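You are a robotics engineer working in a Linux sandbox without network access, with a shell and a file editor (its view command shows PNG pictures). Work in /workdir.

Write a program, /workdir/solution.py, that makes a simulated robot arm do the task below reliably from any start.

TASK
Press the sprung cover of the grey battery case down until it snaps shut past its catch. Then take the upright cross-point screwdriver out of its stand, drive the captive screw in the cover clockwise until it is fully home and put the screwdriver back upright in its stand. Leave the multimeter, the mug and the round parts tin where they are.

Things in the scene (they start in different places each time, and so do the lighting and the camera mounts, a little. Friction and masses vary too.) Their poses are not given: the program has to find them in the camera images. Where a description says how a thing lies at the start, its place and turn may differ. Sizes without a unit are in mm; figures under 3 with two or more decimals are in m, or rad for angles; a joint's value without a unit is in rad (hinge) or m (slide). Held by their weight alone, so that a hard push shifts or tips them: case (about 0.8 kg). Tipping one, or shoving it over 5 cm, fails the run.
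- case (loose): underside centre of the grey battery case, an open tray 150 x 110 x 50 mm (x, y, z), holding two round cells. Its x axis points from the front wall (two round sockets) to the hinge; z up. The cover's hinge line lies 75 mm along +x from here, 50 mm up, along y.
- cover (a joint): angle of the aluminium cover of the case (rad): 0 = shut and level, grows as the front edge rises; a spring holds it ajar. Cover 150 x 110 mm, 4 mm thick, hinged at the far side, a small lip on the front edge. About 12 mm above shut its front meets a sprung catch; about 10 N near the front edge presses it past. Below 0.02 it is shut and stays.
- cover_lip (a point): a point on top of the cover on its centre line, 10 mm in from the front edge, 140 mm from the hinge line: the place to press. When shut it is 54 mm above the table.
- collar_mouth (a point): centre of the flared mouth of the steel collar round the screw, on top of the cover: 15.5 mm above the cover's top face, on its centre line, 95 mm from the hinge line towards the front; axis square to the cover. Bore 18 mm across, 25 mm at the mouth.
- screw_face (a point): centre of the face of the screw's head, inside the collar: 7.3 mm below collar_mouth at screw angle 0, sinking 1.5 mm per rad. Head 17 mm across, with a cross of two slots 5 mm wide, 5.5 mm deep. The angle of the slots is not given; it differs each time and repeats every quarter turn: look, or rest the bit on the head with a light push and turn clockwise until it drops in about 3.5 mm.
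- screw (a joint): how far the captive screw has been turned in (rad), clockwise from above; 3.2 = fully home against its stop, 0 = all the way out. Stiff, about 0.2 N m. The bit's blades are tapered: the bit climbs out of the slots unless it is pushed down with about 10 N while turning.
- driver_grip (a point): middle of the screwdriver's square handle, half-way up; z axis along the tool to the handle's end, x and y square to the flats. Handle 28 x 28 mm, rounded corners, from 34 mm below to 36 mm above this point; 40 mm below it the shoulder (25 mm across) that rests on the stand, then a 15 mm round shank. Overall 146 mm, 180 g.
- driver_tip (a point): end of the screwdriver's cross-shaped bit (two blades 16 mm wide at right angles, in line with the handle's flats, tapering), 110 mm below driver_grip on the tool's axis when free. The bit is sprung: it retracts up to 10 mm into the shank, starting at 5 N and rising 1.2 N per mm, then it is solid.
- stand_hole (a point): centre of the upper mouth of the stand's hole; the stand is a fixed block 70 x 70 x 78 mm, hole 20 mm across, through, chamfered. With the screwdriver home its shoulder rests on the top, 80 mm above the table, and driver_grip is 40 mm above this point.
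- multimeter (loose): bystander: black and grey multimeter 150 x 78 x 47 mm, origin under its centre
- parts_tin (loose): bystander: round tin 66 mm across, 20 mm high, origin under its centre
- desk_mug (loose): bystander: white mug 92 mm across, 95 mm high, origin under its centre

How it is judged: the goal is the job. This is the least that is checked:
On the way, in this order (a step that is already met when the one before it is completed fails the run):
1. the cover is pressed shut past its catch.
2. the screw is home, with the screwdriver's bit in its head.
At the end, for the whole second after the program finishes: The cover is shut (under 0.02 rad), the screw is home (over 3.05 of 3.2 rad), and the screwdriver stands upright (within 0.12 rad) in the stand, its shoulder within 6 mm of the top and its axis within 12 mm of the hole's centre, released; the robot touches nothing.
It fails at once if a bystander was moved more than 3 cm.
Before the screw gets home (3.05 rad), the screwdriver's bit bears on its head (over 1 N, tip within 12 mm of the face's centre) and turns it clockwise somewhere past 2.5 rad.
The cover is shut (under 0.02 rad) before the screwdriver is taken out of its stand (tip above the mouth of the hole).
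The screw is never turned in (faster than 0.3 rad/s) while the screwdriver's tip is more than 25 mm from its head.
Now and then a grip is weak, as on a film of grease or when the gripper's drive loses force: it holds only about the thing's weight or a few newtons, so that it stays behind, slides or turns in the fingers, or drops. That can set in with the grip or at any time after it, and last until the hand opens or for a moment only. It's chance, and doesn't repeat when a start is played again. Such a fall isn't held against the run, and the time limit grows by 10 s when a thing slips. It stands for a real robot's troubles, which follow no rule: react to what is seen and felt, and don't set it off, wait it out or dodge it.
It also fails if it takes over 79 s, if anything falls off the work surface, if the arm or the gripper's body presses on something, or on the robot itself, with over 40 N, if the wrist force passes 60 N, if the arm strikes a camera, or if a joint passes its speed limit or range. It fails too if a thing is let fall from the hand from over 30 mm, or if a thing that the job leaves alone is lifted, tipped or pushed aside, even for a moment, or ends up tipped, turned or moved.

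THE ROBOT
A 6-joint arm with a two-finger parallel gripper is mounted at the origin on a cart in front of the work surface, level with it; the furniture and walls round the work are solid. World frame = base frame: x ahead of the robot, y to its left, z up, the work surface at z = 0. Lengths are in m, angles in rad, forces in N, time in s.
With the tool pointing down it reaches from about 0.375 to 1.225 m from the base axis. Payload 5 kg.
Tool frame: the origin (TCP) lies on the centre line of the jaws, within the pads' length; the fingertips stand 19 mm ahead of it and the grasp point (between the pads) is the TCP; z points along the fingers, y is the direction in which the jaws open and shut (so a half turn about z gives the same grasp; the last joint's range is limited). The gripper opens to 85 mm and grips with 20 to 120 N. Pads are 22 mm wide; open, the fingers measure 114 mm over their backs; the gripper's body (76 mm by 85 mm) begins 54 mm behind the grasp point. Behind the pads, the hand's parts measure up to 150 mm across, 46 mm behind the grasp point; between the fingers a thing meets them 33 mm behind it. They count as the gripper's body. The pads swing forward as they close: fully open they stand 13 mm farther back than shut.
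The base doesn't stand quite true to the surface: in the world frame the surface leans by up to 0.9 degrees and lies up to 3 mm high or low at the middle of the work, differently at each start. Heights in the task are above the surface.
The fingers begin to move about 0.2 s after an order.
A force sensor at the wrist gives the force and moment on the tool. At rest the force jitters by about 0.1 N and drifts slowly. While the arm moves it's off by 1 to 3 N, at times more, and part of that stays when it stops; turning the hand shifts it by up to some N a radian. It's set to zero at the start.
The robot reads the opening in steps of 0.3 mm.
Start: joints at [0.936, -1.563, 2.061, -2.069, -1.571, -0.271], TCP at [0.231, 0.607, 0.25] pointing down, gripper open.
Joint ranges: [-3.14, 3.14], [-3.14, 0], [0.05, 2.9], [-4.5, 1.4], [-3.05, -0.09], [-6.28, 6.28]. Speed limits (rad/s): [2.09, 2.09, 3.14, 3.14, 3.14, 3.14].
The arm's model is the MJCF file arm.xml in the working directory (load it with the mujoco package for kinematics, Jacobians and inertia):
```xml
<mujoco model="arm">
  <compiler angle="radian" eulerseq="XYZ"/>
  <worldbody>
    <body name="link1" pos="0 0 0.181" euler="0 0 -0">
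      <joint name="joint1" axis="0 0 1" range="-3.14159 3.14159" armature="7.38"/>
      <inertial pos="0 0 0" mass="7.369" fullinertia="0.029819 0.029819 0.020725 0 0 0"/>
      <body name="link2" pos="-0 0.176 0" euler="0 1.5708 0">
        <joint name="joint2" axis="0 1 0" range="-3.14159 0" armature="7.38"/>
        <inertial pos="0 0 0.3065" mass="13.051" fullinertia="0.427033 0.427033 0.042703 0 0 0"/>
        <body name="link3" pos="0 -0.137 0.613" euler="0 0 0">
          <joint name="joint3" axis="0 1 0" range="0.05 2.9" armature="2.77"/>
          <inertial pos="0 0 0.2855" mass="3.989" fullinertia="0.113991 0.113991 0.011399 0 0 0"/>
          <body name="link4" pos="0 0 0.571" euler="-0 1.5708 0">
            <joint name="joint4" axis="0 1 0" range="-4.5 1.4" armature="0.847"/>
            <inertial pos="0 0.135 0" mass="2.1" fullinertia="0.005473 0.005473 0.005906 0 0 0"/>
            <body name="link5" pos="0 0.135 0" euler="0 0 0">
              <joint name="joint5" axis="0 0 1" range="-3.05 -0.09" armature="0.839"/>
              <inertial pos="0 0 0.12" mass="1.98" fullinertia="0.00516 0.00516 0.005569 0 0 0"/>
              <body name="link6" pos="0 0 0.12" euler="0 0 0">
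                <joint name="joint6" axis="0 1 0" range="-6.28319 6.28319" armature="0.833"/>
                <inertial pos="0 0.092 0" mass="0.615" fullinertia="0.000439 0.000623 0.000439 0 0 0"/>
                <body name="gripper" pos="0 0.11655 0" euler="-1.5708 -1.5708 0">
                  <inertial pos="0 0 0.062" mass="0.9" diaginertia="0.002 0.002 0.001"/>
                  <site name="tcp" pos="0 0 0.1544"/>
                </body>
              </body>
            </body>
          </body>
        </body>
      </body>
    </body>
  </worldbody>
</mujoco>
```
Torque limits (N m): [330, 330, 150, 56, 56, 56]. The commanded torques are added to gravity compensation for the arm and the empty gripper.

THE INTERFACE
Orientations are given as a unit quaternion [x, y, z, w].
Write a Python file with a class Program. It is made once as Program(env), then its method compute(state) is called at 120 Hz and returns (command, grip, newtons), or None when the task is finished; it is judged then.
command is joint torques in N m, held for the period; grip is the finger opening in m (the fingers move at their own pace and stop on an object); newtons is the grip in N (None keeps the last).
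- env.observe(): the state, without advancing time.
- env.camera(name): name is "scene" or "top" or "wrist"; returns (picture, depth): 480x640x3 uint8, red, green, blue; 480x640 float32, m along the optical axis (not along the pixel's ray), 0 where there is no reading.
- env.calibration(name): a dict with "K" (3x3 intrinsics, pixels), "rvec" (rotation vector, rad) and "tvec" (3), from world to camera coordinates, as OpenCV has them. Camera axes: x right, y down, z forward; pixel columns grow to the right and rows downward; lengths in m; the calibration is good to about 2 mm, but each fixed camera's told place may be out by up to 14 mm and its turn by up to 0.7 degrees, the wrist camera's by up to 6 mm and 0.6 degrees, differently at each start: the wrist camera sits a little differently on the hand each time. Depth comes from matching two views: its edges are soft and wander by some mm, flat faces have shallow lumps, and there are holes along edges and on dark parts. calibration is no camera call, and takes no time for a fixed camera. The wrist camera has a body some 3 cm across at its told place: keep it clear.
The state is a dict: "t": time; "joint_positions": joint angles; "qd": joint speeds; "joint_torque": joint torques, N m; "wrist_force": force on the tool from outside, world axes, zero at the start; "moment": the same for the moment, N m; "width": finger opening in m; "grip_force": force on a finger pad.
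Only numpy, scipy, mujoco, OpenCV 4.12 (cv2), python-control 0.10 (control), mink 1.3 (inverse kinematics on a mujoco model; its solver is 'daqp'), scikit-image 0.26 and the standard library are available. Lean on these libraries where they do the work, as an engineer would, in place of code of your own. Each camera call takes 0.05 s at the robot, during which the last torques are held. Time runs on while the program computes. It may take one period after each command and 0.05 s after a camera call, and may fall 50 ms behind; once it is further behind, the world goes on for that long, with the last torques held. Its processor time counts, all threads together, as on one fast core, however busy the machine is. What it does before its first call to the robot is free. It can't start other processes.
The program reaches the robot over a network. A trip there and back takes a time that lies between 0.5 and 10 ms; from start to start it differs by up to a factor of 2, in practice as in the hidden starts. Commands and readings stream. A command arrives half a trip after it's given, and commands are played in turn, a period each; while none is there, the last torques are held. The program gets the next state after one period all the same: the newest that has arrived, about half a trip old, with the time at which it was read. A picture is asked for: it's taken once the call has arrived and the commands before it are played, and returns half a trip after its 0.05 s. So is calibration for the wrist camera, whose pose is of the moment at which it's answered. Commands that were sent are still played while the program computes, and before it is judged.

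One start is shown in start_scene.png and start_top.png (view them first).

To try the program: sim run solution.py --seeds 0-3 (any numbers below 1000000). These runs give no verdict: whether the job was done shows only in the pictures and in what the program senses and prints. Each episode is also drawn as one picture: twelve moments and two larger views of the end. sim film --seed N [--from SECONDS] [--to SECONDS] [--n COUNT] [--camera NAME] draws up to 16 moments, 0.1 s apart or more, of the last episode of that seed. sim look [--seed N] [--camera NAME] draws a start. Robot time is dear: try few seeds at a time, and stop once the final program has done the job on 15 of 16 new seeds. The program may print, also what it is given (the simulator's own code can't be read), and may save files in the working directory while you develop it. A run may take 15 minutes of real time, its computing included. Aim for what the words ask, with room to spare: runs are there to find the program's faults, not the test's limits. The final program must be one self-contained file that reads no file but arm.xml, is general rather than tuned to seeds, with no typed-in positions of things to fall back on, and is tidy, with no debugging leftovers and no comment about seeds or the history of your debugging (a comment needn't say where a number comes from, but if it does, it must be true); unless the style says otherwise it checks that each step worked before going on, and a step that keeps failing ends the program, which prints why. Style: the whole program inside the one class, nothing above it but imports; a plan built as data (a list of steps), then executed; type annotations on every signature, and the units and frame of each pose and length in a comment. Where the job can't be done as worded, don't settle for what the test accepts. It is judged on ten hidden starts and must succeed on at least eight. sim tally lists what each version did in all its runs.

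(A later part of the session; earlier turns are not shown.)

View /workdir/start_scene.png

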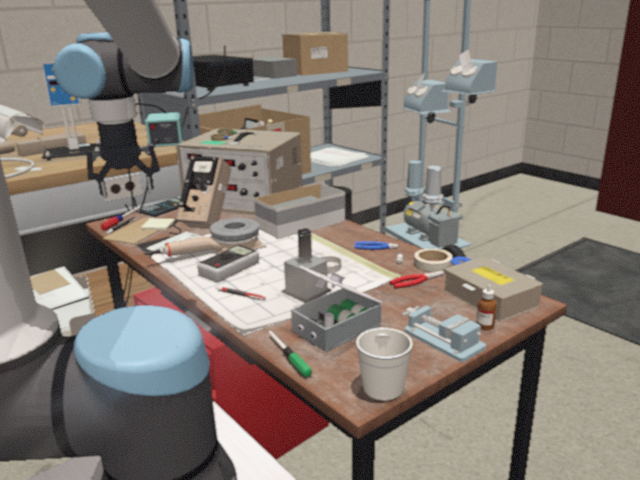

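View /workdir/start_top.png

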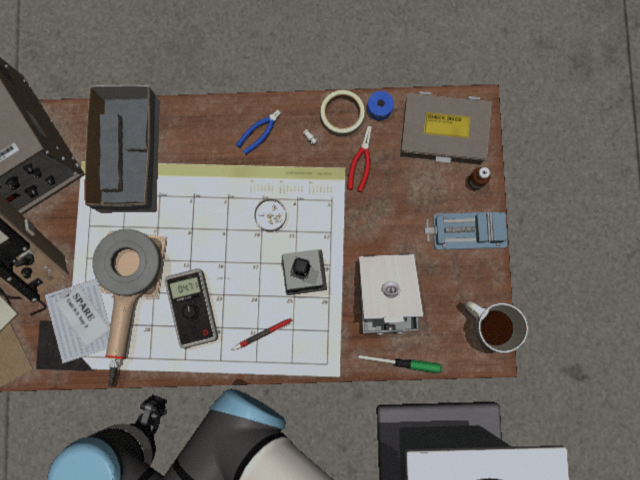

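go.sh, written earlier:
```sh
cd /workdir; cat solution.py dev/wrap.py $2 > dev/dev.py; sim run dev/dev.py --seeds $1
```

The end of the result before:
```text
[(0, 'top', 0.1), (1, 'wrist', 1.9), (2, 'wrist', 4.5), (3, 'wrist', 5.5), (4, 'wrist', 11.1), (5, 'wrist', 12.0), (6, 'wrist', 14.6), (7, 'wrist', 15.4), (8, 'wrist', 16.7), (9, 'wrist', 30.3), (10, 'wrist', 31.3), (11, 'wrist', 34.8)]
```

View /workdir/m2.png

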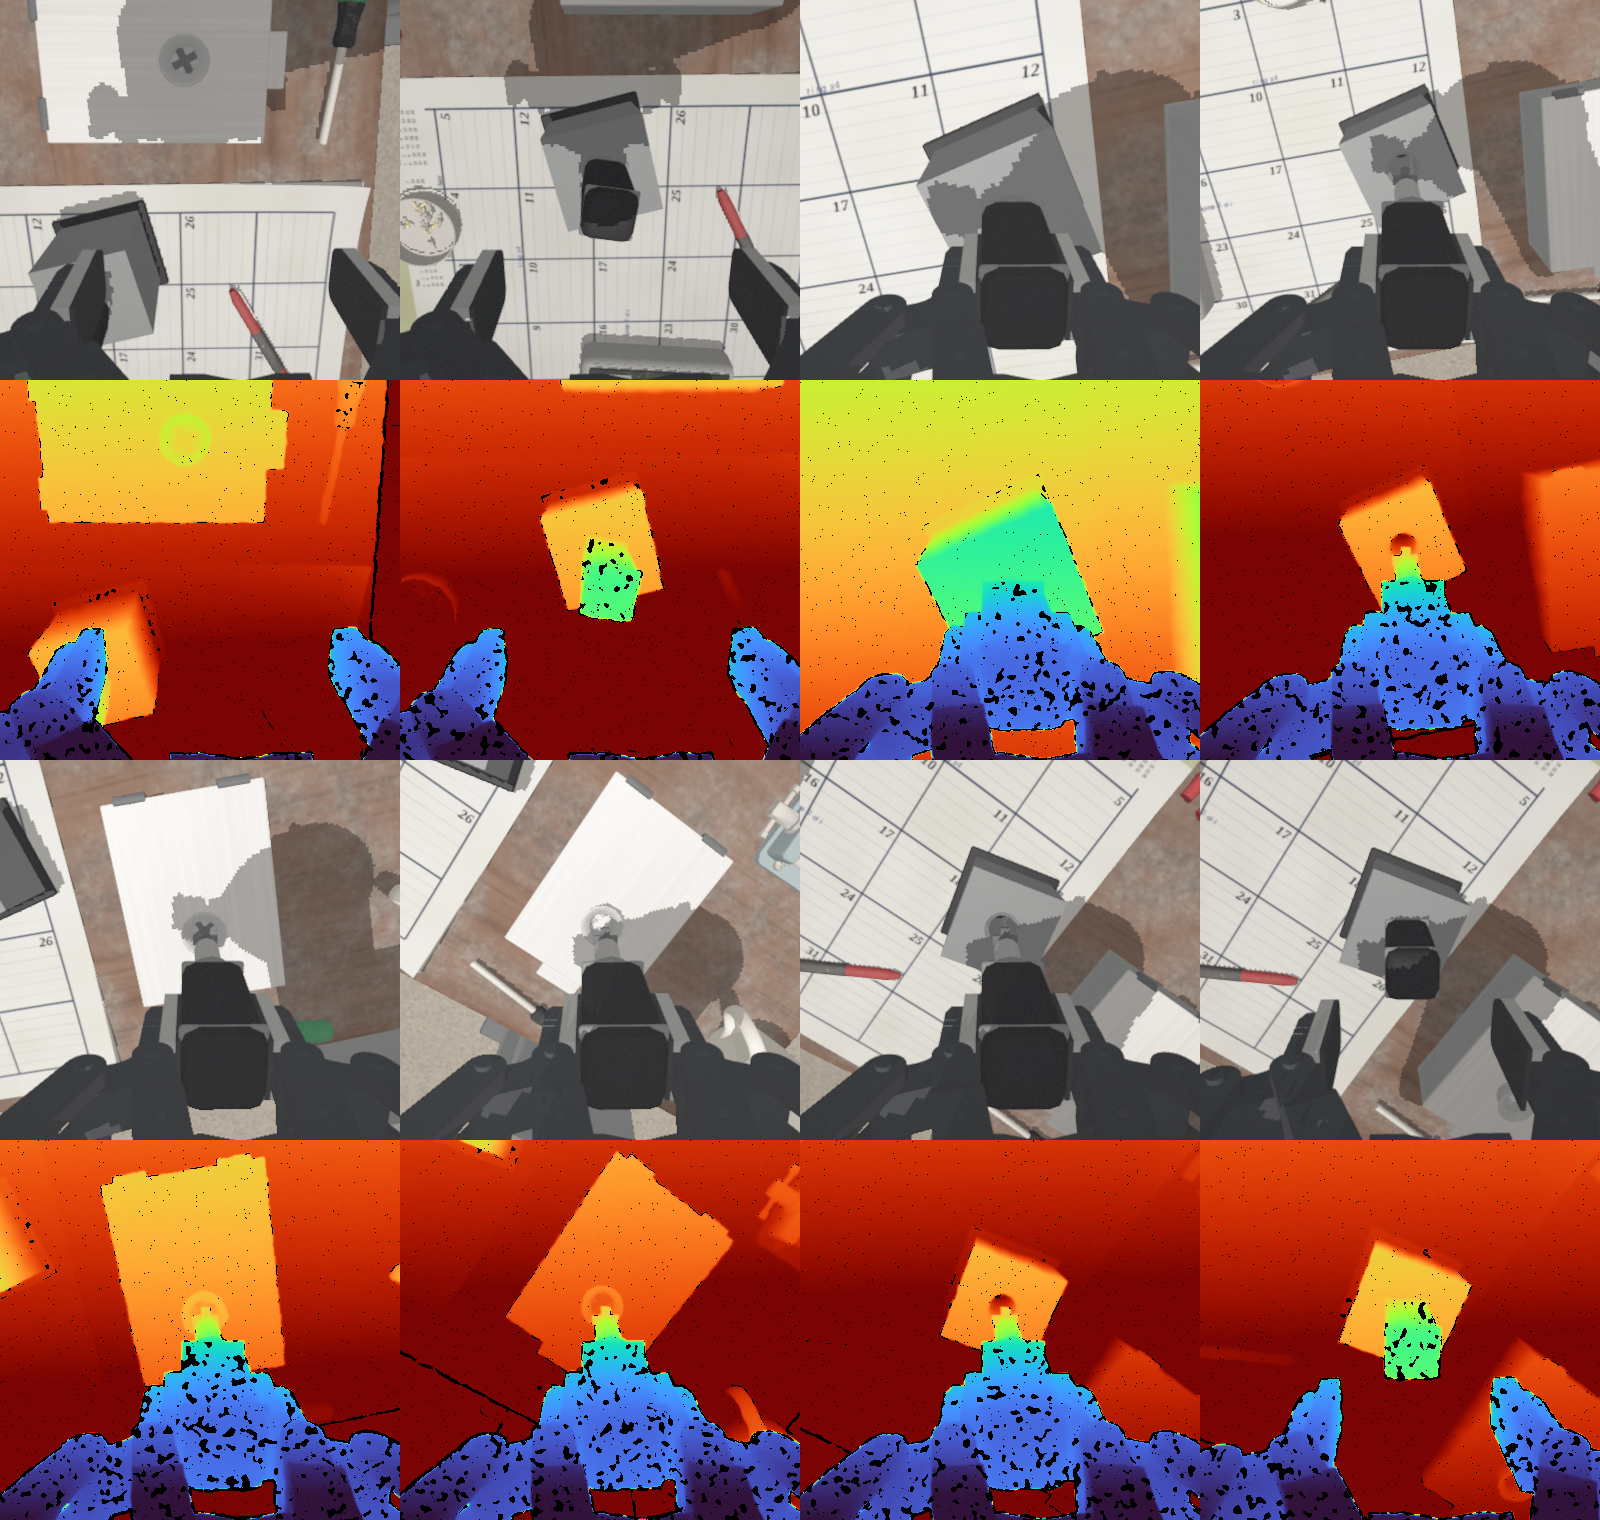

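```bash
cd /workdir; cp solution.py dev/v1.py; cat > solution.py <<'E'
from collections.abc import Callable, Generator
from typing import Any, NamedTuple

import cv2
import mink
import mujoco
import numpy as np
from scipy.optimize import least_squares
from scipy.spatial.transform import Rotation


class Program:
    """Shuts the battery case, drives its captive screw home and puts the screwdriver back.

    Units: m, rad, s, N and N m throughout.
    Frames:
      bench   z = 0 on the work surface, z up. It is the world frame until the surface is measured.
      tool    origin at the TCP, z along the fingers, y along the jaws' travel.
      driver  origin at the middle of the screwdriver's handle, z towards the handle's end.
    A "pose" is [x, y, z, yaw, pitch, roll] of the TCP in the bench frame; with pitch and roll
    at 0 the hand points down, and yaw is not wrapped. A "frame" is a 4 x 4 transform.
    A "cloud" is a picture of points (rows x columns x 3) in the bench frame, NaN in the holes.
    Whatever takes time is a generator that yields once per control period.
    """

    Motion = Generator[None, None, Any]

    class Failure(Exception):
        """A check did not pass; the message says why."""

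    class Step(NamedTuple):
        """One line of the plan. The remedy runs before every try but the first."""

        name: str
        action: Callable[[], Generator]
        tries: int
        remedy: Callable[[], Generator] | None = None

    # Heights above the work surface (m, bench frame).
    HINGE_Z = 0.050
    COVER_Z = 0.054  # top of the shut cover
    MOUTH_Z = 0.0695  # mouth of the collar, cover shut
    STAND_Z = 0.080
    CARRY_Z = 0.098  # the screwdriver's tip while it is carried
    TRAVEL_Z = 0.23  # the TCP while it crosses the bench
    SEARCH_Z = 0.43  # the TCP while the wrist camera overlooks the bench

    # Distances along the screwdriver from the middle of its handle (m, driver frame).
    TO_END = 0.036
    TO_SHOULDER = 0.040
    TO_TIP = 0.110
    TO_GRASP = 0.012  # where the TCP goes, towards the handle's end

    # The hand: lengths in m (tool frame), forces in N.
    FINGERTIP = 0.019  # ahead of the TCP
    WIDE = 0.085
    AROUND_HANDLE = 0.052
    GRIP_N = 80.0
    DRIVER_WEIGHT_N = 1.8
    SCREW_PUSH_N = 16.0  # leaves the sprung bit just short of solid

    # Control.
    DT = 1 / 120  # s
    BANDWIDTH = 22.0  # rad/s, stiff axes
    DAMPING = 36.0  # 1/s, stiff axes
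    INTEGRAL = 4.0  # 1/s
    SOFT_DAMPING = 350.0  # N s/m, soft axes
    STIFF = (np.nan, np.nan, np.nan)  # springs along bench x, y, z (N/m); NaN is a stiff axis
    GUIDED = (1500.0, 1500.0, np.nan)
    PUSHING = (1500.0, 1500.0, 0.0)

    # Height maps: square grids in the bench frame, centred on the stand.
    CELL = 0.004  # m
    CELLS = 250

    def __init__(self, env: Any) -> None:
        self.env = env
        self.model = mujoco.MjModel.from_xml_path("arm.xml")
        self.model.opt.gravity[:] = 0.0  # the robot compensates gravity itself
        self.data = mujoco.MjData(self.model)
        self.bench = np.eye(4)  # bench frame in the world frame
        self.rays: dict[str, np.ndarray] = {}  # per camera: each pixel's ray at 1 m depth
        self._read(env.observe())
        self.mount = np.linalg.inv(self.tcp) @ self._told_frame("wrist")  # wrist camera, tool frame

        self.ref = self._pose(self.tcp, 0.0)  # commanded pose, then its rate and acceleration
        self.rate = np.zeros(6)
        self.accel = np.zeros(6)
        self.trim = np.zeros(6)  # N m per joint: the integral term
        self.springs = self.STIFF
        self.push = 0.0  # N, downwards
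        self.coasting = False
        self.opening = self.WIDE  # m

        self.stand = np.zeros(2)  # the stand's hole (m, bench x and y)
        self.cover = np.zeros(3)  # rough middle (m, bench x and y) and yaw (rad) of the cover
        self.collar = np.zeros(2)  # the collar's axis (m, bench x and y)
        self.scenery = np.zeros((0, 3))  # points on everything but the screwdriver (m, bench frame)
        self.resting: np.ndarray | None = None  # driver frame in the bench frame, if it stands free
        self.held: np.ndarray | None = None  # driver frame in the tool frame, if it is in the hand
        self.slipped = False  # whether the present grip has given way
        self.torques: list[float] = []  # N m: one reading for each period in which the screw turned

        self.plan = [
            self.Step("find the case and the stand", self._survey, 3),
            self.Step("calibrate the wrist camera", self._calibrate, 3),
            self.Step("shut the cover", self._shut_cover, 3),
            self.Step("take the screwdriver", self._take_driver, 4),
            self.Step("drive the screw home", self._drive_screw, 4, self._take_driver),
            self.Step("lift the bit out", self._lift_driver, 4, self._renew_grip),
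            self.Step("put the screwdriver back", self._return_driver, 4),
        ]
        self.runner = self._execute()

    def compute(self, state: dict) -> tuple[np.ndarray, float, float] | None:
        """Advances the plan by a period; returns joint torques (N m), opening (m) and grip (N)."""
        self._read(state)
        try:
            if self.held is not None and state["width"] < 0.02:
                self.held = None
                self.runner.throw(self.Failure("the screwdriver has left the fingers"))
            else:
                if self.held is not None and (state["width"] > 0.031 or state["grip_force"] < self.GRIP_N / 2):
                    self.slipped = True
                next(self.runner)
        except StopIteration:
            return None
        return self._joint_torques(), self.opening, self.GRIP_N

    def _execute(self) -> Motion:
        """Runs the plan in order, and ends the program at a step that keeps failing."""
        for step in self.plan:
            for attempt in range(step.tries):
                try:
                    if attempt:
                        yield from self._halt()
                        if step.remedy:
                            yield from step.remedy()
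                    yield from step.action()
                    print(f"{self.state['t']:5.1f} s  done: {step.name}")
                    break
                except self.Failure as why:
                    print(f"{self.state['t']:5.1f} s  could not {step.name}: {why}")
            else:
                print(f"Giving up: could not {step.name} in {step.tries} tries.")
                self.held = None
                yield from self._halt()
                return

    # ------------------------------------------------------------------ steps

    def _survey(self) -> Motion:
        """Finds the stand and the raised cover roughly, from the top camera."""
        cloud = yield from self._look("top")
        point, normal = self._fit_table(cloud, 0.002)
        cloud[..., 2] = (cloud - point) @ normal
        fine = self._smooth(cloud, 3)
        self.stand = self._find_stand(fine)
        self.cover = self._find_cover(self._smooth(cloud, 7))
        self.scenery = fine[np.isfinite(fine[..., 2])]

    def _calibrate(self) -> Motion:
        """Views the stand from opposite sides, which separates the camera's error from the scene."""
        views = []
        for yaw in (np.pi / 2, 3 * np.pi / 2):
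            yield from self._travel(np.r_[self.stand, self.TRAVEL_Z, yaw, 0, 0])
            cloud = yield from self._look("wrist")
            point, normal = self._fit_table(cloud, 0.0004)
            views.append((self.tcp, normal, self._fit_stand(cloud, point, normal)))
        (tool, normal, _), (_, opposite, _) = views
        up = (normal + opposite) / np.linalg.norm(normal + opposite)
        mount = self.mount.copy()
        mount[:3, :3] = Rotation.from_rotvec(np.cross(normal, up) @ tool[:3, :3]).as_matrix() @ mount[:3, :3]
        first, second = (self._apply(at @ mount @ np.linalg.inv(at @ self.mount), seen) for at, _, seen in views)
        shift = (second - first) / 2 @ tool[:3, :3]  # m, tool frame
        if np.linalg.norm(shift) > 0.012 or up[2] < np.cos(0.03):
            raise self.Failure("the two views of the stand disagree")
        mount[:2, 3] += shift[:2]
        self.mount = mount

        top = (first + second) / 2
        level = Rotation.from_rotvec(np.cross([0, 0, 1], up)).as_matrix()
        self._rebase(self._frame(level, top - level @ np.r_[top[:2], self.STAND_Z]))
        self.cover[:2] += top[:2] - self.stand
        self.scenery[:, :2] += top[:2] - self.stand
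        self.stand = top[:2]
        self.resting = self._frame(np.eye(3), np.r_[self.stand, self.STAND_Z + self.TO_SHOULDER])
        self._flatten_scenery(self.stand, 0.0, (0.035, 0.035), self.STAND_Z)

    def _shut_cover(self) -> Motion:
        """Presses the cover shut with closed fingers, then checks it and finds the collar."""
        self.opening = self.WIDE
        yield from self._travel(np.r_[self.cover[:2], self.TRAVEL_Z, self.cover[2] + 1.5 * np.pi, 0, 0])
        hinge, yaw, ajar = self._fit_cover((yield from self._look("wrist")))
        back = np.array([np.cos(yaw), np.sin(yaw)])  # from the front edge to the hinge

        def over_lip(angle: float, gap: float) -> np.ndarray:
            """Pose with the fingertips `gap` (m) above the cover's lip at `angle` (rad)."""
            reach = 0.137 * np.cos(angle) - 0.01 * np.sin(angle)  # on a slope the front finger leads
            z = self.COVER_Z + 0.137 * np.sin(angle) + self.FINGERTIP + gap
            return np.r_[hinge - reach * back, z, yaw + 1.5 * np.pi, 0, 0]

        self.opening = 0.0
        yield from self._travel(over_lip(ajar, 0.02))
        rest = self.force[2]
        for u in self._profile(1.5):
            self._steer(over_lip(ajar + u * (0.12 - ajar), 0.02 * (1 - u) ** 4))
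            yield
        self.springs = self.GUIDED
        if not (yield from self._descend(over_lip(0.0, -0.012)[2], 0.015, rest + 24.0)):
            raise self.Failure("the fingers missed the cover")
        felt = self.tcp[2, 3] - self.FINGERTIP  # the cover's top (m, bench z)
        yield from self._move(self.ref + [0, 0, 0.03, 0, 0, 0])
        self._stiffen()

        self.opening = self.WIDE
        self.collar = hinge - 0.095 * back
        camera = self._rotation(self.ref[3:]) @ self.mount[:3, 3]
        yield from self._travel(np.r_[self.collar - camera[:2], 0.2, self.ref[3:]], 0.2)
        self.collar, seen, normal = self._fit_collar((yield from self._look("wrist")))
        if abs(normal[:2] @ back) > 0.02 or abs(seen - self.COVER_Z) > 0.004:
            raise self.Failure("the cover has not stayed shut")
        # The touch settles the one thing the two views left open: the camera's height on the hand.
        self.mount[2, 3] += seen - felt
        self._rebase(self._frame(np.eye(3), np.array([0, 0, felt - self.COVER_Z])))
        self._flatten_scenery(hinge - 0.08 * back, yaw, (0.095, 0.065), self.COVER_Z)

    def _take_driver(self) -> Motion:
        """Ends with the screwdriver raised, in line with the hand, in a grip that has not slipped."""
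        yield from self._renew_grip()
        if self._lean() > 0.1:
            yield from self._return_driver()
            yield from self._renew_grip()
        yield from self._lift_driver()

    def _drive_screw(self) -> Motion:
        """Sets the bit into the collar, pushes, and turns clockwise up to the screw's stop."""
        yield from self._move(self._aim(self.collar, self.CARRY_Z, self.ref[3]))
        cloud = yield from self._check_grip()
        self.collar = self._fit_collar(cloud)[0]
        rest = self.force[2]
        yield from self._move(self._aim(self.collar, self.MOUTH_Z + 0.003, self.ref[3]))
        self.springs = self.GUIDED
        yield from self._descend(self._aim(self.collar, self.MOUTH_Z - 0.006, 0.0)[2], 0.025, rest + 7.0)
        self.springs = self.PUSHING
        yield from self._ramp_push(self.SCREW_PUSH_N)
        yield from self._check_grip()
        if self._tip()[2] > self.MOUTH_Z - 0.012:  # the bit has retracted by some 9 mm
            raise self.Failure("the bit has not gone into the collar")
        yield from self._turn_to_stop()
        yield from self._ramp_push(0.0)

    def _lift_driver(self) -> Motion:
        """Draws the screwdriver out of what it stands in, checking the grip before and after."""
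        if self.springs == self.PUSHING:
            self.ref[2], self.springs = self.tcp[2, 3], self.GUIDED
            yield from self._check_grip()
        rise = self.CARRY_Z - self._tip()[2]
        if rise > 0.001:
            axis = (self.tcp @ self.held)[:3, 2]
            yield from self._move(self.ref + np.r_[rise * axis, 0, 0, 0])
        self._stiffen()
        yield from self._check_grip()

    def _return_driver(self) -> Motion:
        """Puts the screwdriver into its stand from wherever it is, and looks that it stands there."""
        if self.held is None:
            driver = yield from self._locate_driver()
            if self._in_stand(driver):
                return
            yield from self._grasp(driver)
        yield from self._set_into_stand()
        if not self._in_stand((yield from self._locate_driver())):
            raise self.Failure("the screwdriver is not seated in its stand")

    # ------------------------------------------------------------------ handling the screwdriver

    def _turn_to_stop(self) -> Motion:
        """Turns until the bit bites and on until the torque rises above its running level."""
        speed = 0.7  # rad/s
        per_rad = round(1 / (speed * self.DT))
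        tare, start, torque = self.moment[2], self.ref[3], 0.0
        while True:
            self._spin(speed)
            yield
            torque += 0.25 * (self.moment[2] - tare - torque)
            if self.slipped:
                raise self.Failure("the grip gave way while turning")
            if start - self.ref[3] > 5.5:
                raise self.Failure("the screw's stop was not felt")
            if torque > 0.1:
                self.torques.append(torque)
            earlier = self.torques[-per_rad : -per_rad // 5]
            if torque > (np.median(earlier) if len(earlier) > per_rad // 3 else 0.3) + 0.08:
                break
        while self.rate[3]:
            self._spin(0.0)
            yield
        turned = len(self.torques) / per_rad
        print(f"         the screw stopped at {torque:.2f} N m, after {turned:.2f} rad under load")
        yield from self._move(self._aim(self.collar, self._tip()[2], self.ref[3] + 0.1))  # eases the bit

    def _renew_grip(self) -> Motion:
        """Takes a fresh grip, first setting the screwdriver down if it is in the hand."""
        if self.held is not None:
            yield from self._check_grip(strict=False)
            tip = self._tip()
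            upright = (self.tcp @ self.held)[2, 2] > np.cos(0.1)
            if upright and np.linalg.norm(tip[:2] - self.collar) < 0.007 and tip[2] < self.MOUTH_Z - 0.004:
                self.springs = self.PUSHING
                yield from self._ramp_push(3.0)
                yield from self._release()
            else:
                yield from self._set_into_stand()
        yield from self._grasp((yield from self._locate_driver()))

    def _set_into_stand(self) -> Motion:
        """Lowers the screwdriver into the stand's hole, however it lies in the hand, and lets go."""
        self._stiffen()
        if np.linalg.norm(self._tip()[:2] - self.stand) > 0.004 or self._tip()[2] > self.STAND_Z:
            yield from self._move(self.ref + [0, 0, max(0.0, self.CARRY_Z - self._tip()[2]), 0, 0, 0])
            yaw = self.ref[3]
            if self._lean() > 0.4:  # the hand will lean: to the side, away from the arm
                side = np.arctan2(self.stand[1], self.stand[0]) - np.copysign(np.pi / 2, -self.held[0, 2])
                yaw = self._nearest(side, np.clip(yaw, -1.5, 2.2), 2 * np.pi)
                yield from self._move(np.r_[self.stand, self.ref[2], yaw, 0, 0])
            yield from self._move(self._aim(self.stand, self.CARRY_Z, yaw))
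            yield from self._check_grip(strict=False)
            yield from self._move(self._aim(self.stand, self.STAND_Z + 0.004, yaw))
        seated = self.ref[2] + self.STAND_Z + self.TO_SHOULDER - self.TO_TIP - self._tip()[2]  # TCP, bench z
        rest = self.force[2]
        self.springs = self.GUIDED
        if not (yield from self._descend(seated + 0.005, 0.06, rest + 7.0)):
            yield from self._descend(seated - 0.003, 0.015, rest + 4.0)
        yield from self._check_grip(strict=False)
        if (self.tcp @ self.held)[2, 3] - self.TO_SHOULDER > self.STAND_Z + 0.008:
            yield from self._move(self.ref + [0, 0, self.CARRY_Z - self._tip()[2], 0, 0, 0])
            raise self.Failure("the screwdriver did not go down the stand's hole")
        yield from self._release()

    def _release(self) -> Motion:
        """Opens the fingers from round the standing screwdriver and draws the hand back."""
        self.resting = self.tcp @ self.held
        self.held, self.push = None, 0.0
        self.ref[2], self.springs = self.tcp[2, 3], self.GUIDED
        self.opening = self.AROUND_HANDLE
        yield from self._wait(0.5)
        if self.state["width"] < self.AROUND_HANDLE - 0.005:
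            raise self.Failure("the fingers did not open")
        self._stiffen()
        yield from self._move(self.ref + np.r_[-0.065 * self.tcp[:3, 2], 0, 0, 0])

    def _locate_driver(self) -> Motion:
        """Returns the driver frame in the bench frame: looks where it was left, else all over."""
        self.opening = self.WIDE
        if self.resting is not None:
            driver = yield from self._view_standing_driver(self.resting)
            if driver is not None:
                return driver
        self.resting = None
        middle = (self.stand + self.collar) / 2
        yaw = self._nearest(0.0, np.clip(self.ref[3], 0.0, np.pi), np.pi)
        for turn in (0.0, np.pi / 2):
            yield from self._travel(np.r_[middle, self.SEARCH_Z, yaw + turn, 0, 0])
            driver = self._find_driver((yield from self._look("wrist")))
            if driver is not None and driver[2, 2] > np.cos(0.5):
                driver = yield from self._view_standing_driver(driver)
            if driver is not None:
                return driver
        raise self.Failure("the screwdriver is nowhere to be seen")

    def _view_standing_driver(self, guess: np.ndarray) -> Motion:
        """Returns the driver frame seen close to `guess` (both in the bench frame), or None."""
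        end = guess[:3, 3] + self.TO_END * guess[:3, 2]
        z = end[2] + 0.05
        yield from self._travel(np.r_[end[:2], z, np.clip(self.ref[3], 1.5, 4.7), 0, 0], z)
        cloud = yield from self._look("wrist")
        near = np.hypot(cloud[..., 0] - end[0], cloud[..., 1] - end[1]) < 0.04
        points = cloud[near & (cloud[..., 2] > self.STAND_Z + 0.008) & (cloud[..., 2] < end[2] + 0.015)]
        if len(points) < 500:
            return None
        turned = guess @ self._frame(Rotation.from_euler("z", np.pi / 4).as_matrix(), np.zeros(3))
        driver, share = self._fit_driver(points, [guess, turned], [0, 1, 2, 3, 4, 5])
        self.resting = driver if share > 0.65 else None
        return self.resting

    def _grasp(self, driver: np.ndarray) -> Motion:
        """Grips the handle of the screwdriver, whose frame (in the bench frame) is `driver`."""
        standing = driver[2, 2] > np.cos(0.5)
        pose, held = self._grasp_in_line(driver) if standing else self._grasp_askew(driver)
        self.opening = self.AROUND_HANDLE
        if standing:
            before = pose - np.r_[0.06 * self._rotation(pose[3:])[:, 2], 0, 0, 0]
            yield from self._travel(before, before[2])
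            yield from self._move(pose, 12.0)
        else:
            yield from self._move(np.r_[pose[:2], self.TRAVEL_Z, pose[3], 0, 0])
            yield from self._move(np.r_[pose[:2], max(0.14, pose[2] + 0.06), pose[3:]])
            yield from self._move(pose + [0, 0, 0.012, 0, 0, 0], 12.0)
            yield from self._descend(pose[2], 0.025, self.force[2] + 6.0)
        self.springs, self.opening, self.resting = self.GUIDED, 0.0, None
        yield from self._wait(0.6)
        if not 0.025 < self.state["width"] < 0.031:
            self.opening = self.AROUND_HANDLE
            yield from self._wait(0.5)
            raise self.Failure("the fingers did not close on the handle's flats")
        self.held, self.slipped = held, False
        if not standing:
            yield from self._move(np.r_[pose[:2], 0.16, pose[3:]])
            self._stiffen()
            yield from self._move(np.r_[pose[:2], self.TRAVEL_Z, pose[3], 0, 0])
        self.held = self._fit_held((yield from self._look("wrist")))

    def _grasp_in_line(self, driver: np.ndarray) -> tuple[np.ndarray, np.ndarray]:
        """Pose for gripping a standing screwdriver from its end, and its frame in the tool frame."""
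        held = self._frame(self._rotation(np.zeros(3)), np.array([0, 0, self.TO_GRASP]))
        flats = np.arctan2(driver[1, 0], driver[0, 0])
        yaw = self._nearest(flats, np.clip(self.ref[3], 1.5, 4.4), np.pi / 2)  # room to turn clockwise
        quarters = self._frame(Rotation.from_euler("z", yaw - flats).as_matrix(), np.zeros(3))
        return self._pose(driver @ quarters @ np.linalg.inv(held), yaw), held

    def _grasp_askew(self, driver: np.ndarray) -> tuple[np.ndarray, np.ndarray]:
        """Pose for gripping a fallen screwdriver, and its frame in the tool frame.

        The hand meets the handle at a slant, so that it can stand the screwdriver up again.
        Of the slants and places on the handle that the arm can reach, the roomiest is taken.
        """
        axis = driver[:3, 2]
        across = np.cross(axis, [0, 0, 1]) / np.hypot(*axis[:2])
        lying = self._frame(np.c_[np.cross(across, axis), across, axis], driver[:3, 3])
        far = self._driver_distance(self._apply(np.linalg.inv(driver), self.overview)) > 0.006
        heights = self._height_map(self.overview[far], 3)
        fingers, body = self._hand_outline()
        best, choice = -0.004, None
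        for slant in np.array([0.5, 0.6, 0.72]) * np.arccos(axis[2]):
            for along in (0.008, -0.004, 0.02):
                hand = self._frame(self._rotation(np.array([0, slant, 0])), np.array([0.011, 0, along]))
                room = np.inf  # m, under the hand's lowest parts; more than a little counts no extra
                for points, enough in ((fingers, 0.0), (body, 0.012)):
                    points = self._apply(lying @ hand, points)
                    room = min(room, (points[:, 2] - heights[self._cells(points)]).min() - enough, 0.0)
                pose = self._pose(lying @ hand, np.clip(self.ref[3], -1.5, 2.2))
                if room > best + 0.001 and self._reachable(pose):
                    best, choice = room, (pose, np.linalg.inv(hand))
        if choice is None:
            raise self.Failure("there is no room for the hand at the fallen screwdriver")
        return choice

    def _hand_outline(self) -> tuple[np.ndarray, np.ndarray]:
        """Points on the opened fingers and on the rest of the hand (m, tool frame)."""

        def box(x: tuple[float, float], y: tuple[float, float], z: tuple[float, float]) -> np.ndarray:
            """A lattice of points filling the given ranges (m, tool frame)."""
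            return np.stack(np.meshgrid(*(np.linspace(*r, 7) for r in (x, y, z))), axis=-1).reshape(-1, 3)

        inner = self.AROUND_HANDLE / 2
        finger = box((-0.011, 0.011), (inner, inner + 0.012), (-0.02, self.FINGERTIP - 0.001))
        links = box((-0.018, 0.018), (-0.065, 0.065), (-0.07, -0.025))
        palm = box((-0.038, 0.038), (-0.043, 0.043), (-0.16, -0.054))
        camera = box((-0.02, 0.02), (-0.02, 0.02), (-0.02, 0.02)) + self.mount[:3, 3]
        return np.vstack([finger, finger * [1, -1, 1]]), np.vstack([links, palm, camera])

    def _check_grip(self, strict: bool = True) -> Motion:
        """Measures the screwdriver in the hand and returns the cloud; if strict, a slip fails."""
        cloud = yield from self._look("wrist")
        before, self.held = self.held, self._fit_held(cloud)
        moved = np.linalg.norm(self.held[:3, 3] - before[:3, 3])
        tilted = np.linalg.norm(self.held[:3, 2] - before[:3, 2])
        self.slipped |= moved > 0.003 or tilted > 0.05
        if strict and self.slipped:
            raise self.Failure(f"the grip is weak (the screwdriver moved {moved * 1000:.0f} mm and {tilted:.2f} rad)")
        return cloud

    def _lean(self) -> float:
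        """Angle between the held screwdriver and the fingers (rad)."""
        return float(np.arccos(np.clip(-self.held[2, 2], -1, 1)))

    def _tip(self) -> np.ndarray:
        """Where the held screwdriver's tip is, if the bit is not pressed in (m, bench frame)."""
        return self._apply(self.tcp @ self.held, np.array([0, 0, -self.TO_TIP]))

    def _aim(self, place: np.ndarray, z: float, yaw: float) -> np.ndarray:
        """Pose that holds the screwdriver upright with its tip at `place` and `z` (m, bench frame)."""
        angles = np.array([yaw, -np.arctan2(self.held[0, 2], -self.held[2, 2]), 0.0])
        tip = self._apply(self.held, np.array([0, 0, -self.TO_TIP]))
        return np.r_[np.r_[place, z] - self._rotation(angles) @ tip, angles]

    def _in_stand(self, driver: np.ndarray) -> bool:
        """Whether this driver frame (in the bench frame) is upright and seated in the stand."""
        shoulder = self._apply(driver, np.array([0, 0, -self.TO_SHOULDER]))
        centred = np.linalg.norm(shoulder[:2] - self.stand) < 0.008
        return bool(centred and abs(shoulder[2] - self.STAND_Z) < 0.004 and driver[2, 2] > np.cos(0.08))

    # ------------------------------------------------------------------ vision

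    def _told_frame(self, name: str) -> np.ndarray:
        """The camera's frame in the world frame, as its calibration tells it."""
        told = self.env.calibration(name)
        rows, columns = np.mgrid[:480, :640]
        pixels = np.dstack([columns, rows, np.ones_like(rows)])
        self.rays[name] = (pixels @ np.linalg.inv(told["K"]).T).astype(np.float32)
        return np.linalg.inv(self._frame(Rotation.from_rotvec(np.ravel(told["rvec"])).as_matrix(), np.ravel(told["tvec"])))

    def _look(self, name: str) -> Motion:
        """Lets the arm settle and returns the camera's cloud."""
        yield from self._wait(0.1)
        self.coasting = True  # the last torques are held during the picture, so send calm ones
        yield
        self.coasting = False
        frame = self.tcp @ self.mount if name == "wrist" else np.linalg.inv(self.bench) @ self._told_frame(name)
        _, depth = self.env.camera(name)
        depth = np.where(depth > 0, depth, np.float32("nan"))
        return cv2.transform(self.rays[name] * depth[..., None], frame[:3])

    def _find_stand(self, cloud: np.ndarray) -> np.ndarray:
        """Place (m, bench x and y) of a small top at the handle's height, ringed by the stand's top."""
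        best, place = 0.4, None
        end = self.STAND_Z + self.TO_SHOULDER + self.TO_END
        for blob in self._blobs(cloud, np.abs(cloud[..., 2] - end) < 0.02, 40, 600):
            centre = np.median(blob[:, :2], axis=0)
            radius = self._radius(cloud, centre)
            share = np.mean(np.abs(cloud[(radius > 0.024) & (radius < 0.034), 2] - self.STAND_Z) < 0.01)
            if share > best:
                best, place = share, centre.astype(float)
        if place is None:
            raise self.Failure("no screwdriver is seen in a stand")
        return place

    def _find_cover(self, cloud: np.ndarray) -> np.ndarray:
        """Middle (m, bench x and y) and yaw (rad) of the sloping face that is most like the cover."""
        normals = np.cross(np.gradient(cloud, axis=0), np.gradient(cloud, axis=1))
        slope = np.arctan2(np.hypot(normals[..., 0], normals[..., 1]), np.abs(normals[..., 2]))
        ramp = (slope > 0.15) & (slope < 1.0) & (np.abs(cloud[..., 2] - 0.11) < 0.06)
        best, cover = 0.06, None
        for blob in self._blobs(cloud, self._opened(ramp, 5), 800, 8000):
            centre, normal = self._fit_plane(blob, 0.003)
            yaw, angle = np.arctan2(normal[1], normal[0]), np.arccos(normal[2])
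            local = (blob - centre) @ Rotation.from_euler("ZY", [yaw, angle]).as_matrix()
            size = np.ptp(np.percentile(local[np.abs(local[:, 2]) < 0.004, :2], [1, 99], axis=0), axis=0)
            # Smoothing takes some 5 mm off each edge.
            misfit = np.abs(size - [0.14, 0.10]).sum() + abs(centre[2] - self.COVER_Z - 0.075 * np.sin(angle))
            if misfit < best:
                best, cover = misfit, np.r_[centre[:2], yaw]
        if cover is None:
            raise self.Failure("no raised cover is seen")
        return cover

    def _find_driver(self, cloud: np.ndarray) -> np.ndarray | None:
        """Driver frame (in the bench frame) fitted to what stands out from the known scenery."""
        cloud = cloud[::2, ::2]
        self.overview = cloud[(cloud[..., 2] > -0.01) & (cloud[..., 2] < 0.22)]
        known = self._height_map(self.scenery, 5)[self._cells(self.overview)]
        fresh = self.overview[self.overview[:, 2] > np.maximum(known, 0.0) + 0.007]
        thick = self._opened(self._height_map(fresh, 2) > 0.018, 5)
        count, labels = cv2.connectedComponents(thick.astype(np.uint8))
        best, found = 0.55, None
        for label in range(1, count):
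            handle = fresh[labels[self._cells(fresh)] == label].astype(float)
            if len(handle) < 40:
                continue
            centre = handle.mean(axis=0)
            end = handle[handle[:, 2] > handle[:, 2].max() - 0.008].mean(axis=0) - [0, 0, self.TO_END]
            guesses = [self._frame(Rotation.from_euler("z", a).as_matrix(), end) for a in (0.0, np.pi / 4)]
            longest = np.linalg.svd(handle - centre, full_matrices=False)[2][0]
            for axis in (longest, -longest):
                across = np.cross(axis, [0, 0, 1]) / np.hypot(*axis[:2])
                up = np.cross(across, axis)
                guesses.append(self._frame(np.c_[up, across, axis], centre - 0.012 * up + 0.005 * axis))
            near = np.min([self._driver_distance(self._apply(np.linalg.inv(g), fresh)) for g in guesses], axis=0)
            driver, share = self._fit_driver(fresh[near < 0.015], guesses, [0, 1, 2, 3, 4, 5], 0.0025)
            if share > best:
                best, found = share, driver
        return found

    def _fit_table(self, cloud: np.ndarray, tolerance: float) -> tuple[np.ndarray, np.ndarray]:
        """A point (m) on the work surface and its normal, in the bench frame; `tolerance` in m."""
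        points = self._smooth(cloud, 9)[4::9, 4::9]
        return self._fit_plane(points[np.abs(points[..., 2]) < 0.04], tolerance)

    def _fit_stand(self, cloud: np.ndarray, point: np.ndarray, normal: np.ndarray) -> np.ndarray:
        """Middle of the stand's top (m, bench frame), given the table's plane in the same cloud."""
        height = (cloud - point) @ normal
        near = self._radius(cloud, self.stand) < 0.085
        band = near & (np.abs(height - self.STAND_Z) < 0.006)
        if band.sum() < 1000:
            raise self.Failure("the wrist camera does not see the stand")
        face = near & (np.abs(height - np.median(height[band])) < 0.002)
        top = max(self._blobs(cloud, face & (cv2.medianBlur(face.astype(np.uint8), 5) > 0)), key=len)
        centre, size, _ = cv2.minAreaRect(top[:, :2].copy())
        if np.abs(np.array(size) - 0.07).max() > 0.005:
            raise self.Failure("the stand's top does not look 70 mm square")
        mean = top.mean(axis=0, dtype=float)
        return np.r_[centre, mean[2] - (centre - mean[:2]) @ normal[:2]]

    def _fit_cover(self, cloud: np.ndarray) -> tuple[np.ndarray, float, float]:
        """Middle of the hinge (m, bench x and y), the case's yaw and the cover's angle (rad)."""
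        radius = self._radius(cloud, self.cover[:2])
        raised = (cloud[..., 2] > self.HINGE_Z) & (cloud[..., 2] < 0.18)
        centre, normal = self._fit_plane(cloud[raised & (radius < 0.05)], 0.001)
        angle = np.arccos(normal[2])
        yaw = np.arctan2(normal[1], normal[0]) if angle > 0.2 else self.cover[2]
        axes = Rotation.from_euler("ZY", [yaw, angle]).as_matrix()
        local = (cloud - centre) @ axes  # x down the slope, z out of the cover
        face = max(self._blobs(local, raised & (radius < 0.12) & (np.abs(local[..., 2]) < 0.002)), key=len)
        right, left = np.percentile(face[:, 1], [0.5, 99.5])
        if abs(left - right - 0.11) > 0.012:
            raise self.Failure("the sloping face is not as wide as the cover")
        middle = (left + right) / 2
        front = np.percentile(face[np.abs(face[:, 1] - middle) > 0.03, 0], 0.5)  # beside the lip
        self.cover[2] = yaw
        return (centre + axes @ [front + 0.15, middle, -0.004])[:2], yaw, angle

    def _fit_collar(self, cloud: np.ndarray) -> tuple[np.ndarray, float, np.ndarray]:
        """The collar's axis (m, bench x and y), and the height (m) and normal of the cover round it."""
        points = cloud[(self._radius(cloud, self.collar) < 0.05) & (np.abs(cloud[..., 2] - 0.065) < 0.02)]
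        centre, normal = self._fit_plane(points, 0.001)
        at_mouth = np.abs((points - centre) @ normal - (self.MOUTH_Z - self.COVER_Z)) < 0.003
        rim = points[at_mouth & (self._radius(points, self.collar) < 0.028), :2].astype(float)
        if len(rim) < 50:
            raise self.Failure("no collar is seen on a shut cover")

        def misfit(axis: np.ndarray) -> np.ndarray:
            """Distances (m) of the rim's points from a ring round `axis` (m, bench x and y)."""
            return np.linalg.norm(rim - axis, axis=1) - 0.013

        return least_squares(misfit, rim.mean(axis=0), loss="soft_l1", f_scale=0.001).x, centre[2], normal

    def _fit_held(self, cloud: np.ndarray) -> np.ndarray:
        """Driver frame in the tool frame; between flat pads it can only slide and swing."""
        cloud = cloud[::2, ::2]
        points = self._apply(np.linalg.inv(self.tcp), cloud[cloud[..., 2] > self.STAND_Z + 0.007])
        between = (np.abs(points[:, 1]) < 0.009) & (points[:, 2] > -0.045) & (np.linalg.norm(points, axis=1) < 0.17)
        points = points[between]
        if len(points) < 100:
            raise self.Failure("the screwdriver is not seen in the hand")
        held, share = self._fit_driver(points, [self.held], [0, 2, 4])
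        if share < 0.75:
            swings = [Rotation.from_euler("y", angle).as_matrix() for angle in (0.0, -0.4, 0.4)]
            guesses = [self.held @ self._frame(swing, np.array([0, 0, -0.015])) for swing in swings]
            held, share = self._fit_driver(points, [held] + guesses, [0, 2, 4])
        return held

    def _fit_driver(
        self, points: np.ndarray, guesses: list[np.ndarray], free: list[int], tolerance: float = 0.0015
    ) -> tuple[np.ndarray, float]:
        """Best driver frame from several guesses, all in the frame of the points (m).

        `free` picks what may change, out of shifts along and turns about the driver's x, y and z.
        Also returns the share of the points that lie within `tolerance` (m) of the surface.
        """
        points = points[:: max(1, len(points) // 400)]
        scale = np.array([1, 1, 1, 30, 30, 60])[free]

        def moved(guess: np.ndarray, values: np.ndarray) -> np.ndarray:
            """The frame `guess` after the free shifts (m) and turns (rad)."""
            change = np.zeros(6)
            change[free] = values
            return guess @ self._frame(cv2.Rodrigues(change[3:])[0], change[:3])

        def misfit(values: np.ndarray, guess: np.ndarray) -> np.ndarray:
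            """Distances (m) of the points from the surface."""
            frame = moved(guess, values)
            return self._driver_distance((points - frame[:3, 3]) @ frame[:3, :3])

        def solve(guess: np.ndarray, loss: str) -> tuple[np.ndarray, float]:
            """The frame fitted from one guess, and its share of close points."""
            fit = least_squares(
                misfit, np.zeros(len(free)), args=(guess,), loss=loss, f_scale=0.001, x_scale=scale, ftol=1e-3, max_nfev=20
            )
            return moved(guess, fit.x), float(np.mean(np.abs(fit.fun) < tolerance))

        frames, shares = zip(*(solve(guess, "soft_l1") for guess in guesses))
        return solve(frames[np.argmax(shares)], "cauchy")

    @staticmethod
    def _driver_distance(points: np.ndarray) -> np.ndarray:
        """Signed distances (m) of points (m, driver frame) from the screwdriver's surface."""
        corner = 0.004
        box = np.abs(points - [0, 0, 0.001]) - (np.array([0.014, 0.014, 0.035]) - corner)
        handle = np.linalg.norm(np.maximum(box, 0), axis=1) + np.minimum(box.max(axis=1), 0) - corner
        radius = np.hypot(points[:, 0], points[:, 1])
        shoulder = np.maximum(radius - 0.0125, np.abs(points[:, 2] + 0.035) - 0.005)
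        shank = np.maximum(radius - 0.0075, np.abs(points[:, 2] + 0.073) - 0.037)
        return np.minimum(handle, np.minimum(shoulder, shank))

    def _fit_plane(self, points: np.ndarray, tolerance: float) -> tuple[np.ndarray, np.ndarray]:
        """Middle (m) and upward normal of the plane with most points within `tolerance` (m)."""
        if len(points) < 30:
            raise self.Failure("there are too few depth readings on a face")
        points = points[:: max(1, len(points) // 1000)].astype(float)
        a, b, c = points[np.random.default_rng(0).integers(len(points), size=(3, 200))]
        normals = np.cross(b - a, c - a)
        close = np.abs(points @ normals.T - np.sum(a * normals, axis=1)) < tolerance * np.linalg.norm(normals, axis=1)
        inside = close[:, close.sum(axis=0).argmax()]
        for _ in range(4):
            centre = points[inside].mean(axis=0)
            normal = np.linalg.svd(points[inside] - centre, full_matrices=False)[2][2]
            inside = np.abs((points - centre) @ normal) < tolerance
        return centre, normal * np.sign(normal[2])

    def _flatten_scenery(self, centre: np.ndarray, yaw: float, half: tuple[float, float], z: float) -> None:
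        """Sets a rectangle of the scenery to height `z`: `centre` and `half` sizes in m, bench frame."""
        local = (self.scenery - np.r_[centre, 0]) @ Rotation.from_euler("z", yaw).as_matrix()
        self.scenery[np.all(np.abs(local[:, :2]) < half, axis=1), 2] = z

    def _cells(self, points: np.ndarray) -> tuple[np.ndarray, np.ndarray]:
        """Height-map indices of points (m, bench frame)."""
        cells = np.clip((points[:, :2] - self.stand) / self.CELL + self.CELLS / 2, 0, self.CELLS - 1).astype(int)
        return cells[:, 0], cells[:, 1]

    def _height_map(self, points: np.ndarray, spread: int) -> np.ndarray:
        """Greatest height (m, bench z) of the points within squares of `spread` cells."""
        heights = np.zeros((self.CELLS, self.CELLS), np.float32)
        np.maximum.at(heights, self._cells(points), points[:, 2].astype(np.float32))
        return cv2.dilate(heights, np.ones((spread, spread), np.uint8))

    @staticmethod
    def _smooth(cloud: np.ndarray, size: int) -> np.ndarray:
        """Averages a cloud over squares of `size` pixels, which also fills small holes."""
        seen = np.isfinite(cloud[..., 2])
        share = cv2.blur(seen.astype(np.float32), (size, size))
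        total = cv2.blur(np.where(seen[..., None], cloud, np.float32(0)), (size, size))
        return total / np.where(share > 0.3, share, np.float32("nan"))[..., None]

    @staticmethod
    def _opened(mask: np.ndarray, size: int) -> np.ndarray:
        """The mask without its parts that are thinner than `size` pixels."""
        return cv2.morphologyEx(mask.astype(np.uint8), cv2.MORPH_OPEN, np.ones((size, size), np.uint8)) > 0

    @staticmethod
    def _blobs(cloud: np.ndarray, mask: np.ndarray, least: int = 100, most: float = np.inf) -> list[np.ndarray]:
        """The points of each connected part of the mask that has from `least` to `most` pixels."""
        count, labels, stats, _ = cv2.connectedComponentsWithStats(mask.astype(np.uint8), connectivity=4)
        return [cloud[labels == i] for i in range(1, count) if least <= stats[i, cv2.CC_STAT_AREA] <= most]

    @staticmethod
    def _radius(points: np.ndarray, place: np.ndarray) -> np.ndarray:
        """Level distances (m) of points from `place` (m, x and y in the same frame)."""
        return np.hypot(points[..., 0] - float(place[0]), points[..., 1] - float(place[1]))

    # ------------------------------------------------------------------ motion

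    def _travel(self, goal: np.ndarray, over: float = TRAVEL_Z) -> Motion:
        """Takes the empty hand to the pose `goal`, crossing at a height of `over` (m, bench z) or more."""
        self._stiffen()
        if self.ref[2] < over - 0.001:
            yield from self._move(np.r_[self.ref[:2], over, self.ref[3:]])
        if np.abs(self.ref[4:]).max() > 0.3:
            yield from self._move(np.r_[self.ref[:4], 0, 0])
        yield from self._move(np.r_[goal[:2], max(over, goal[2]), goal[3:]])
        if goal[2] < over:
            yield from self._move(goal)

    def _move(self, goal: np.ndarray, limit: float = 28.0) -> Motion:
        """Goes straight to the pose `goal`; fails if the force on the hand grows by `limit` (N)."""
        start, rest = self.ref, self.force
        way = goal - start
        length, turn, tilt = np.linalg.norm(way[:3]), abs(way[3]), np.abs(way[4:]).max()
        # The time that keeps each distance (m, rad, rad) within a top speed and acceleration.
        limits = ((length, 0.5, 1.5), (turn, 2.3, 8.0), (tilt, 1.0, 4.0))
        duration = max(max(1.875 * size / speed, np.sqrt(5.8 * size / accel)) for size, speed, accel in limits)
        for u in self._profile(duration):
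            self._steer(start + u * way)
            yield
            if np.linalg.norm(self.force - rest) > limit and np.linalg.norm(self.force) > np.linalg.norm(rest):
                raise self.Failure("the hand ran into something")
        yield from self._wait(0.0)

    def _descend(self, z: float, speed: float, limit: float) -> Motion:
        """Lowers the TCP to `z` (m, bench) at `speed` (m/s); True if the upward force passes `limit` (N) first."""
        over = 0
        while self.ref[2] > z + 1e-5 and over < 2:
            down = min(speed, -self.rate[2] + 0.5 * self.DT, np.sqrt(self.ref[2] - z))
            self._steer(self.ref - [0, 0, down * self.DT, 0, 0, 0])
            yield
            over = over + 1 if self.force[2] > limit else 0
        yield from self._wait(0.0)
        return over >= 2

    def _spin(self, speed: float) -> None:
        """One period of turning the screwdriver about the collar's axis, towards `speed` (rad/s, clockwise)."""
        speed = np.clip(speed, -self.rate[3] - 10 * self.DT, -self.rate[3] + 4 * self.DT)
        pose = self._aim(self.collar, 0.0, self.ref[3] - speed * self.DT)
        pose[2] = self.ref[2]
        self._steer(pose)

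    def _ramp_push(self, newtons: float) -> Motion:
        """Changes the downward push smoothly to `newtons` and lets the sprung bit follow."""
        start = self.push
        for u in self._profile(0.3):
            self.push = start + u * (newtons - start)
            yield
        yield from self._wait(0.4)

    def _halt(self) -> Motion:
        """Brings an interrupted motion to rest and takes off any push."""
        rate = self.rate
        for share in np.linspace(1, 0, 15):
            self._steer(self.ref + share * rate * self.DT)
            yield
        if self.held is None and self.push:
            self.push, self.ref[2], self.springs = 0.0, self.tcp[2, 3], self.GUIDED
        elif self.push:
            yield from self._ramp_push(0.0)

    def _wait(self, duration: float) -> Motion:
        """Holds the commanded pose for `duration` (s)."""
        self.rate, self.accel = np.zeros(6), np.zeros(6)
        for _ in range(round(duration / self.DT)):
            yield

    def _stiffen(self) -> None:
        """Makes all axes stiff, at the place to which the soft ones have yielded."""
        self.ref = np.r_[np.where(np.isnan(self.springs), self.ref[:3], self.tcp[:3, 3]), self.ref[3:]]
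        self.springs = self.STIFF

    def _steer(self, pose: np.ndarray) -> None:
        """Makes `pose` the commanded pose of this period."""
        rate = (pose - self.ref) / self.DT
        self.ref, self.rate, self.accel = pose, rate, (rate - self.rate) / self.DT

    def _profile(self, duration: float) -> np.ndarray:
        """Minimum-jerk progress from 0 to 1 over `duration` (s), one value per period."""
        u = np.linspace(0, 1, int(duration / self.DT) + 4)[1:]
        return u**3 * (10 - 15 * u + 6 * u**2)

    def _reachable(self, pose: np.ndarray) -> bool:
        """Whether the arm can take this pose, well within its joints' ranges and clear of the bench."""
        target = self.bench @ self._frame(self._rotation(pose[3:]), pose[:3])
        start = self.data.qpos.copy()
        start[5] -= pose[3] - self.ref[3]
        arm = mink.Configuration(self.model, start)
        task = mink.FrameTask("tcp", "site", position_cost=1.0, orientation_cost=0.3, gain=0.4, lm_damping=0.1)
        task.set_target(mink.SE3.from_matrix(target))
        for _ in range(25):
            arm.integrate_inplace(mink.solve_ik(arm, [task], 1.0, "daqp", 1e-4), 1.0)
        margin = np.abs(arm.q[:, None] - self.model.jnt_range).min()  # rad
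        wrist = arm.data.body("link6").xpos  # m, world frame; the base joint races when it is near the axis
        return bool(np.linalg.norm(task.compute_error(arm)) < 0.003 and margin > 0.1 and np.hypot(*wrist[:2]) > 0.28)

    # ------------------------------------------------------------------ control

    def _read(self, state: dict) -> None:
        """Takes in a state: the tool frame, force (N) and moment (N m), all in the bench frame."""
        self.state = state
        self.data.qpos[:], self.data.qvel[:] = state["joint_positions"], state["qd"]
        mujoco.mj_forward(self.model, self.data)
        site = self.data.site("tcp")
        self.tcp = np.linalg.inv(self.bench) @ self._frame(site.xmat.reshape(3, 3), site.xpos)
        self.force = state["wrist_force"] @ self.bench[:3, :3]
        self.moment = state["moment"] @ self.bench[:3, :3]

    def _rebase(self, frame: np.ndarray) -> None:
        """Moves the bench frame to `frame` (given in the present bench frame) without moving the arm."""
        self.bench = self.bench @ frame
        self.ref = self._pose(np.linalg.inv(frame) @ self._frame(self._rotation(self.ref[3:]), self.ref[:3]), self.ref[3])
        self._read(self.state)

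    def _joint_torques(self) -> np.ndarray:
        """Cartesian impedance control about the commanded pose; returns joint torques (N m)."""
        linear, angular, response = np.zeros((3, 6)), np.zeros((3, 6)), np.zeros((6, 6))
        mujoco.mj_jacSite(self.model, self.data, linear, angular, self.model.site("tcp").id)
        jacobian = np.vstack([self.bench[:3, :3].T @ linear, self.bench[:3, :3].T @ angular])
        wrench = np.zeros(6)  # at the TCP, bench frame
        wrench[2] = (0.0 if self.held is None else self.DRIVER_WEIGHT_N) - self.push
        if self.coasting:
            return jacobian.T @ wrench + self.trim

        mujoco.mj_solveM(self.model, self.data, response, jacobian)
        mobility = response @ jacobian.T  # the inverse of the inertia felt at the TCP
        to_twist = np.eye(6)  # from a pose's rates to linear and angular velocity
        roll_axis, pitch_axis, _ = Rotation.from_euler("ZY", self.ref[3:5]).as_matrix().T
        to_twist[3:, 3:] = np.c_[[0, 0, 1], pitch_axis, roll_axis]
        twist = Rotation.from_matrix(self._rotation(self.ref[3:]) @ self.tcp[:3, :3].T).as_rotvec()
        error = np.r_[self.ref[:3] - self.tcp[:3, 3], twist]
        lag = to_twist @ self.rate - jacobian @ self.data.qvel

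        springs = np.r_[self.springs, self.STIFF]
        stiff = np.isnan(springs)
        inertia = np.linalg.inv(mobility[np.ix_(stiff, stiff)])
        feedback = springs * error + self.SOFT_DAMPING * lag
        feedback[stiff] = inertia @ (self.BANDWIDTH**2 * error + self.DAMPING * lag)[stiff]
        if stiff.all() and not self.rate.any():
            self.trim += self.INTEGRAL * self.DT * self.BANDWIDTH**2 * jacobian.T @ inertia @ error
        wrench += feedback + np.linalg.solve(mobility, to_twist @ self.accel)
        return jacobian.T @ wrench + self.trim + self.data.qfrc_bias

    # ------------------------------------------------------------------ geometry

    @staticmethod
    def _rotation(angles: np.ndarray) -> np.ndarray:
        """The tool's axes in the bench frame, for a pose's yaw, pitch and roll (rad)."""
        return Rotation.from_euler("ZYX", angles).as_matrix() * [1, -1, -1]

    def _pose(self, tool: np.ndarray, yaw: float) -> np.ndarray:
        """The pose of a tool frame (in the bench frame), wound to within half a turn of `yaw` (rad)."""
        angles = Rotation.from_matrix(tool[:3, :3] * [1, -1, -1]).as_euler("ZYX")
        return np.r_[tool[:3, 3], self._nearest(angles[0], yaw, 2 * np.pi), angles[1:]]

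    @staticmethod
    def _nearest(angle: float, target: float, period: float) -> float:
        """`angle` plus the whole number of periods that brings it nearest to `target` (all in rad)."""
        return angle + period * round((target - angle) / period)

    @staticmethod
    def _frame(rotation: np.ndarray, origin: np.ndarray) -> np.ndarray:
        """The frame with these axes and this origin (m)."""
        frame = np.eye(4)
        frame[:3, :3], frame[:3, 3] = rotation, origin
        return frame

    @staticmethod
    def _apply(frame: np.ndarray, points: np.ndarray) -> np.ndarray:
        """Takes points (m) from a frame into the frame in which it is given."""
        return points @ frame[:3, :3].T + frame[:3, 3]
E
cat >> dev/wrap.py <<'E'
    def _fit_driver(s,pts,g,free,*a):
        t=time.process_time(); r=super()._fit_driver(pts,g,free,*a)
        print('   fit %.1f'%s.state['t'],'held' if len(free)==3 else 'free',len(pts),r[0][:3,3]*1e3,r[0][:3,2],round(r[1],2),'%.0fms'%((time.process_time()-t)*1e3)); return r
    def _fit_collar(s,c):
        r=super()._fit_collar(c); print('   collar',(r[0]-s.collar)*1e3,r[1],r[2]); return r
E
sh dev/go.sh 0-1; python dev/plot.py 1
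```

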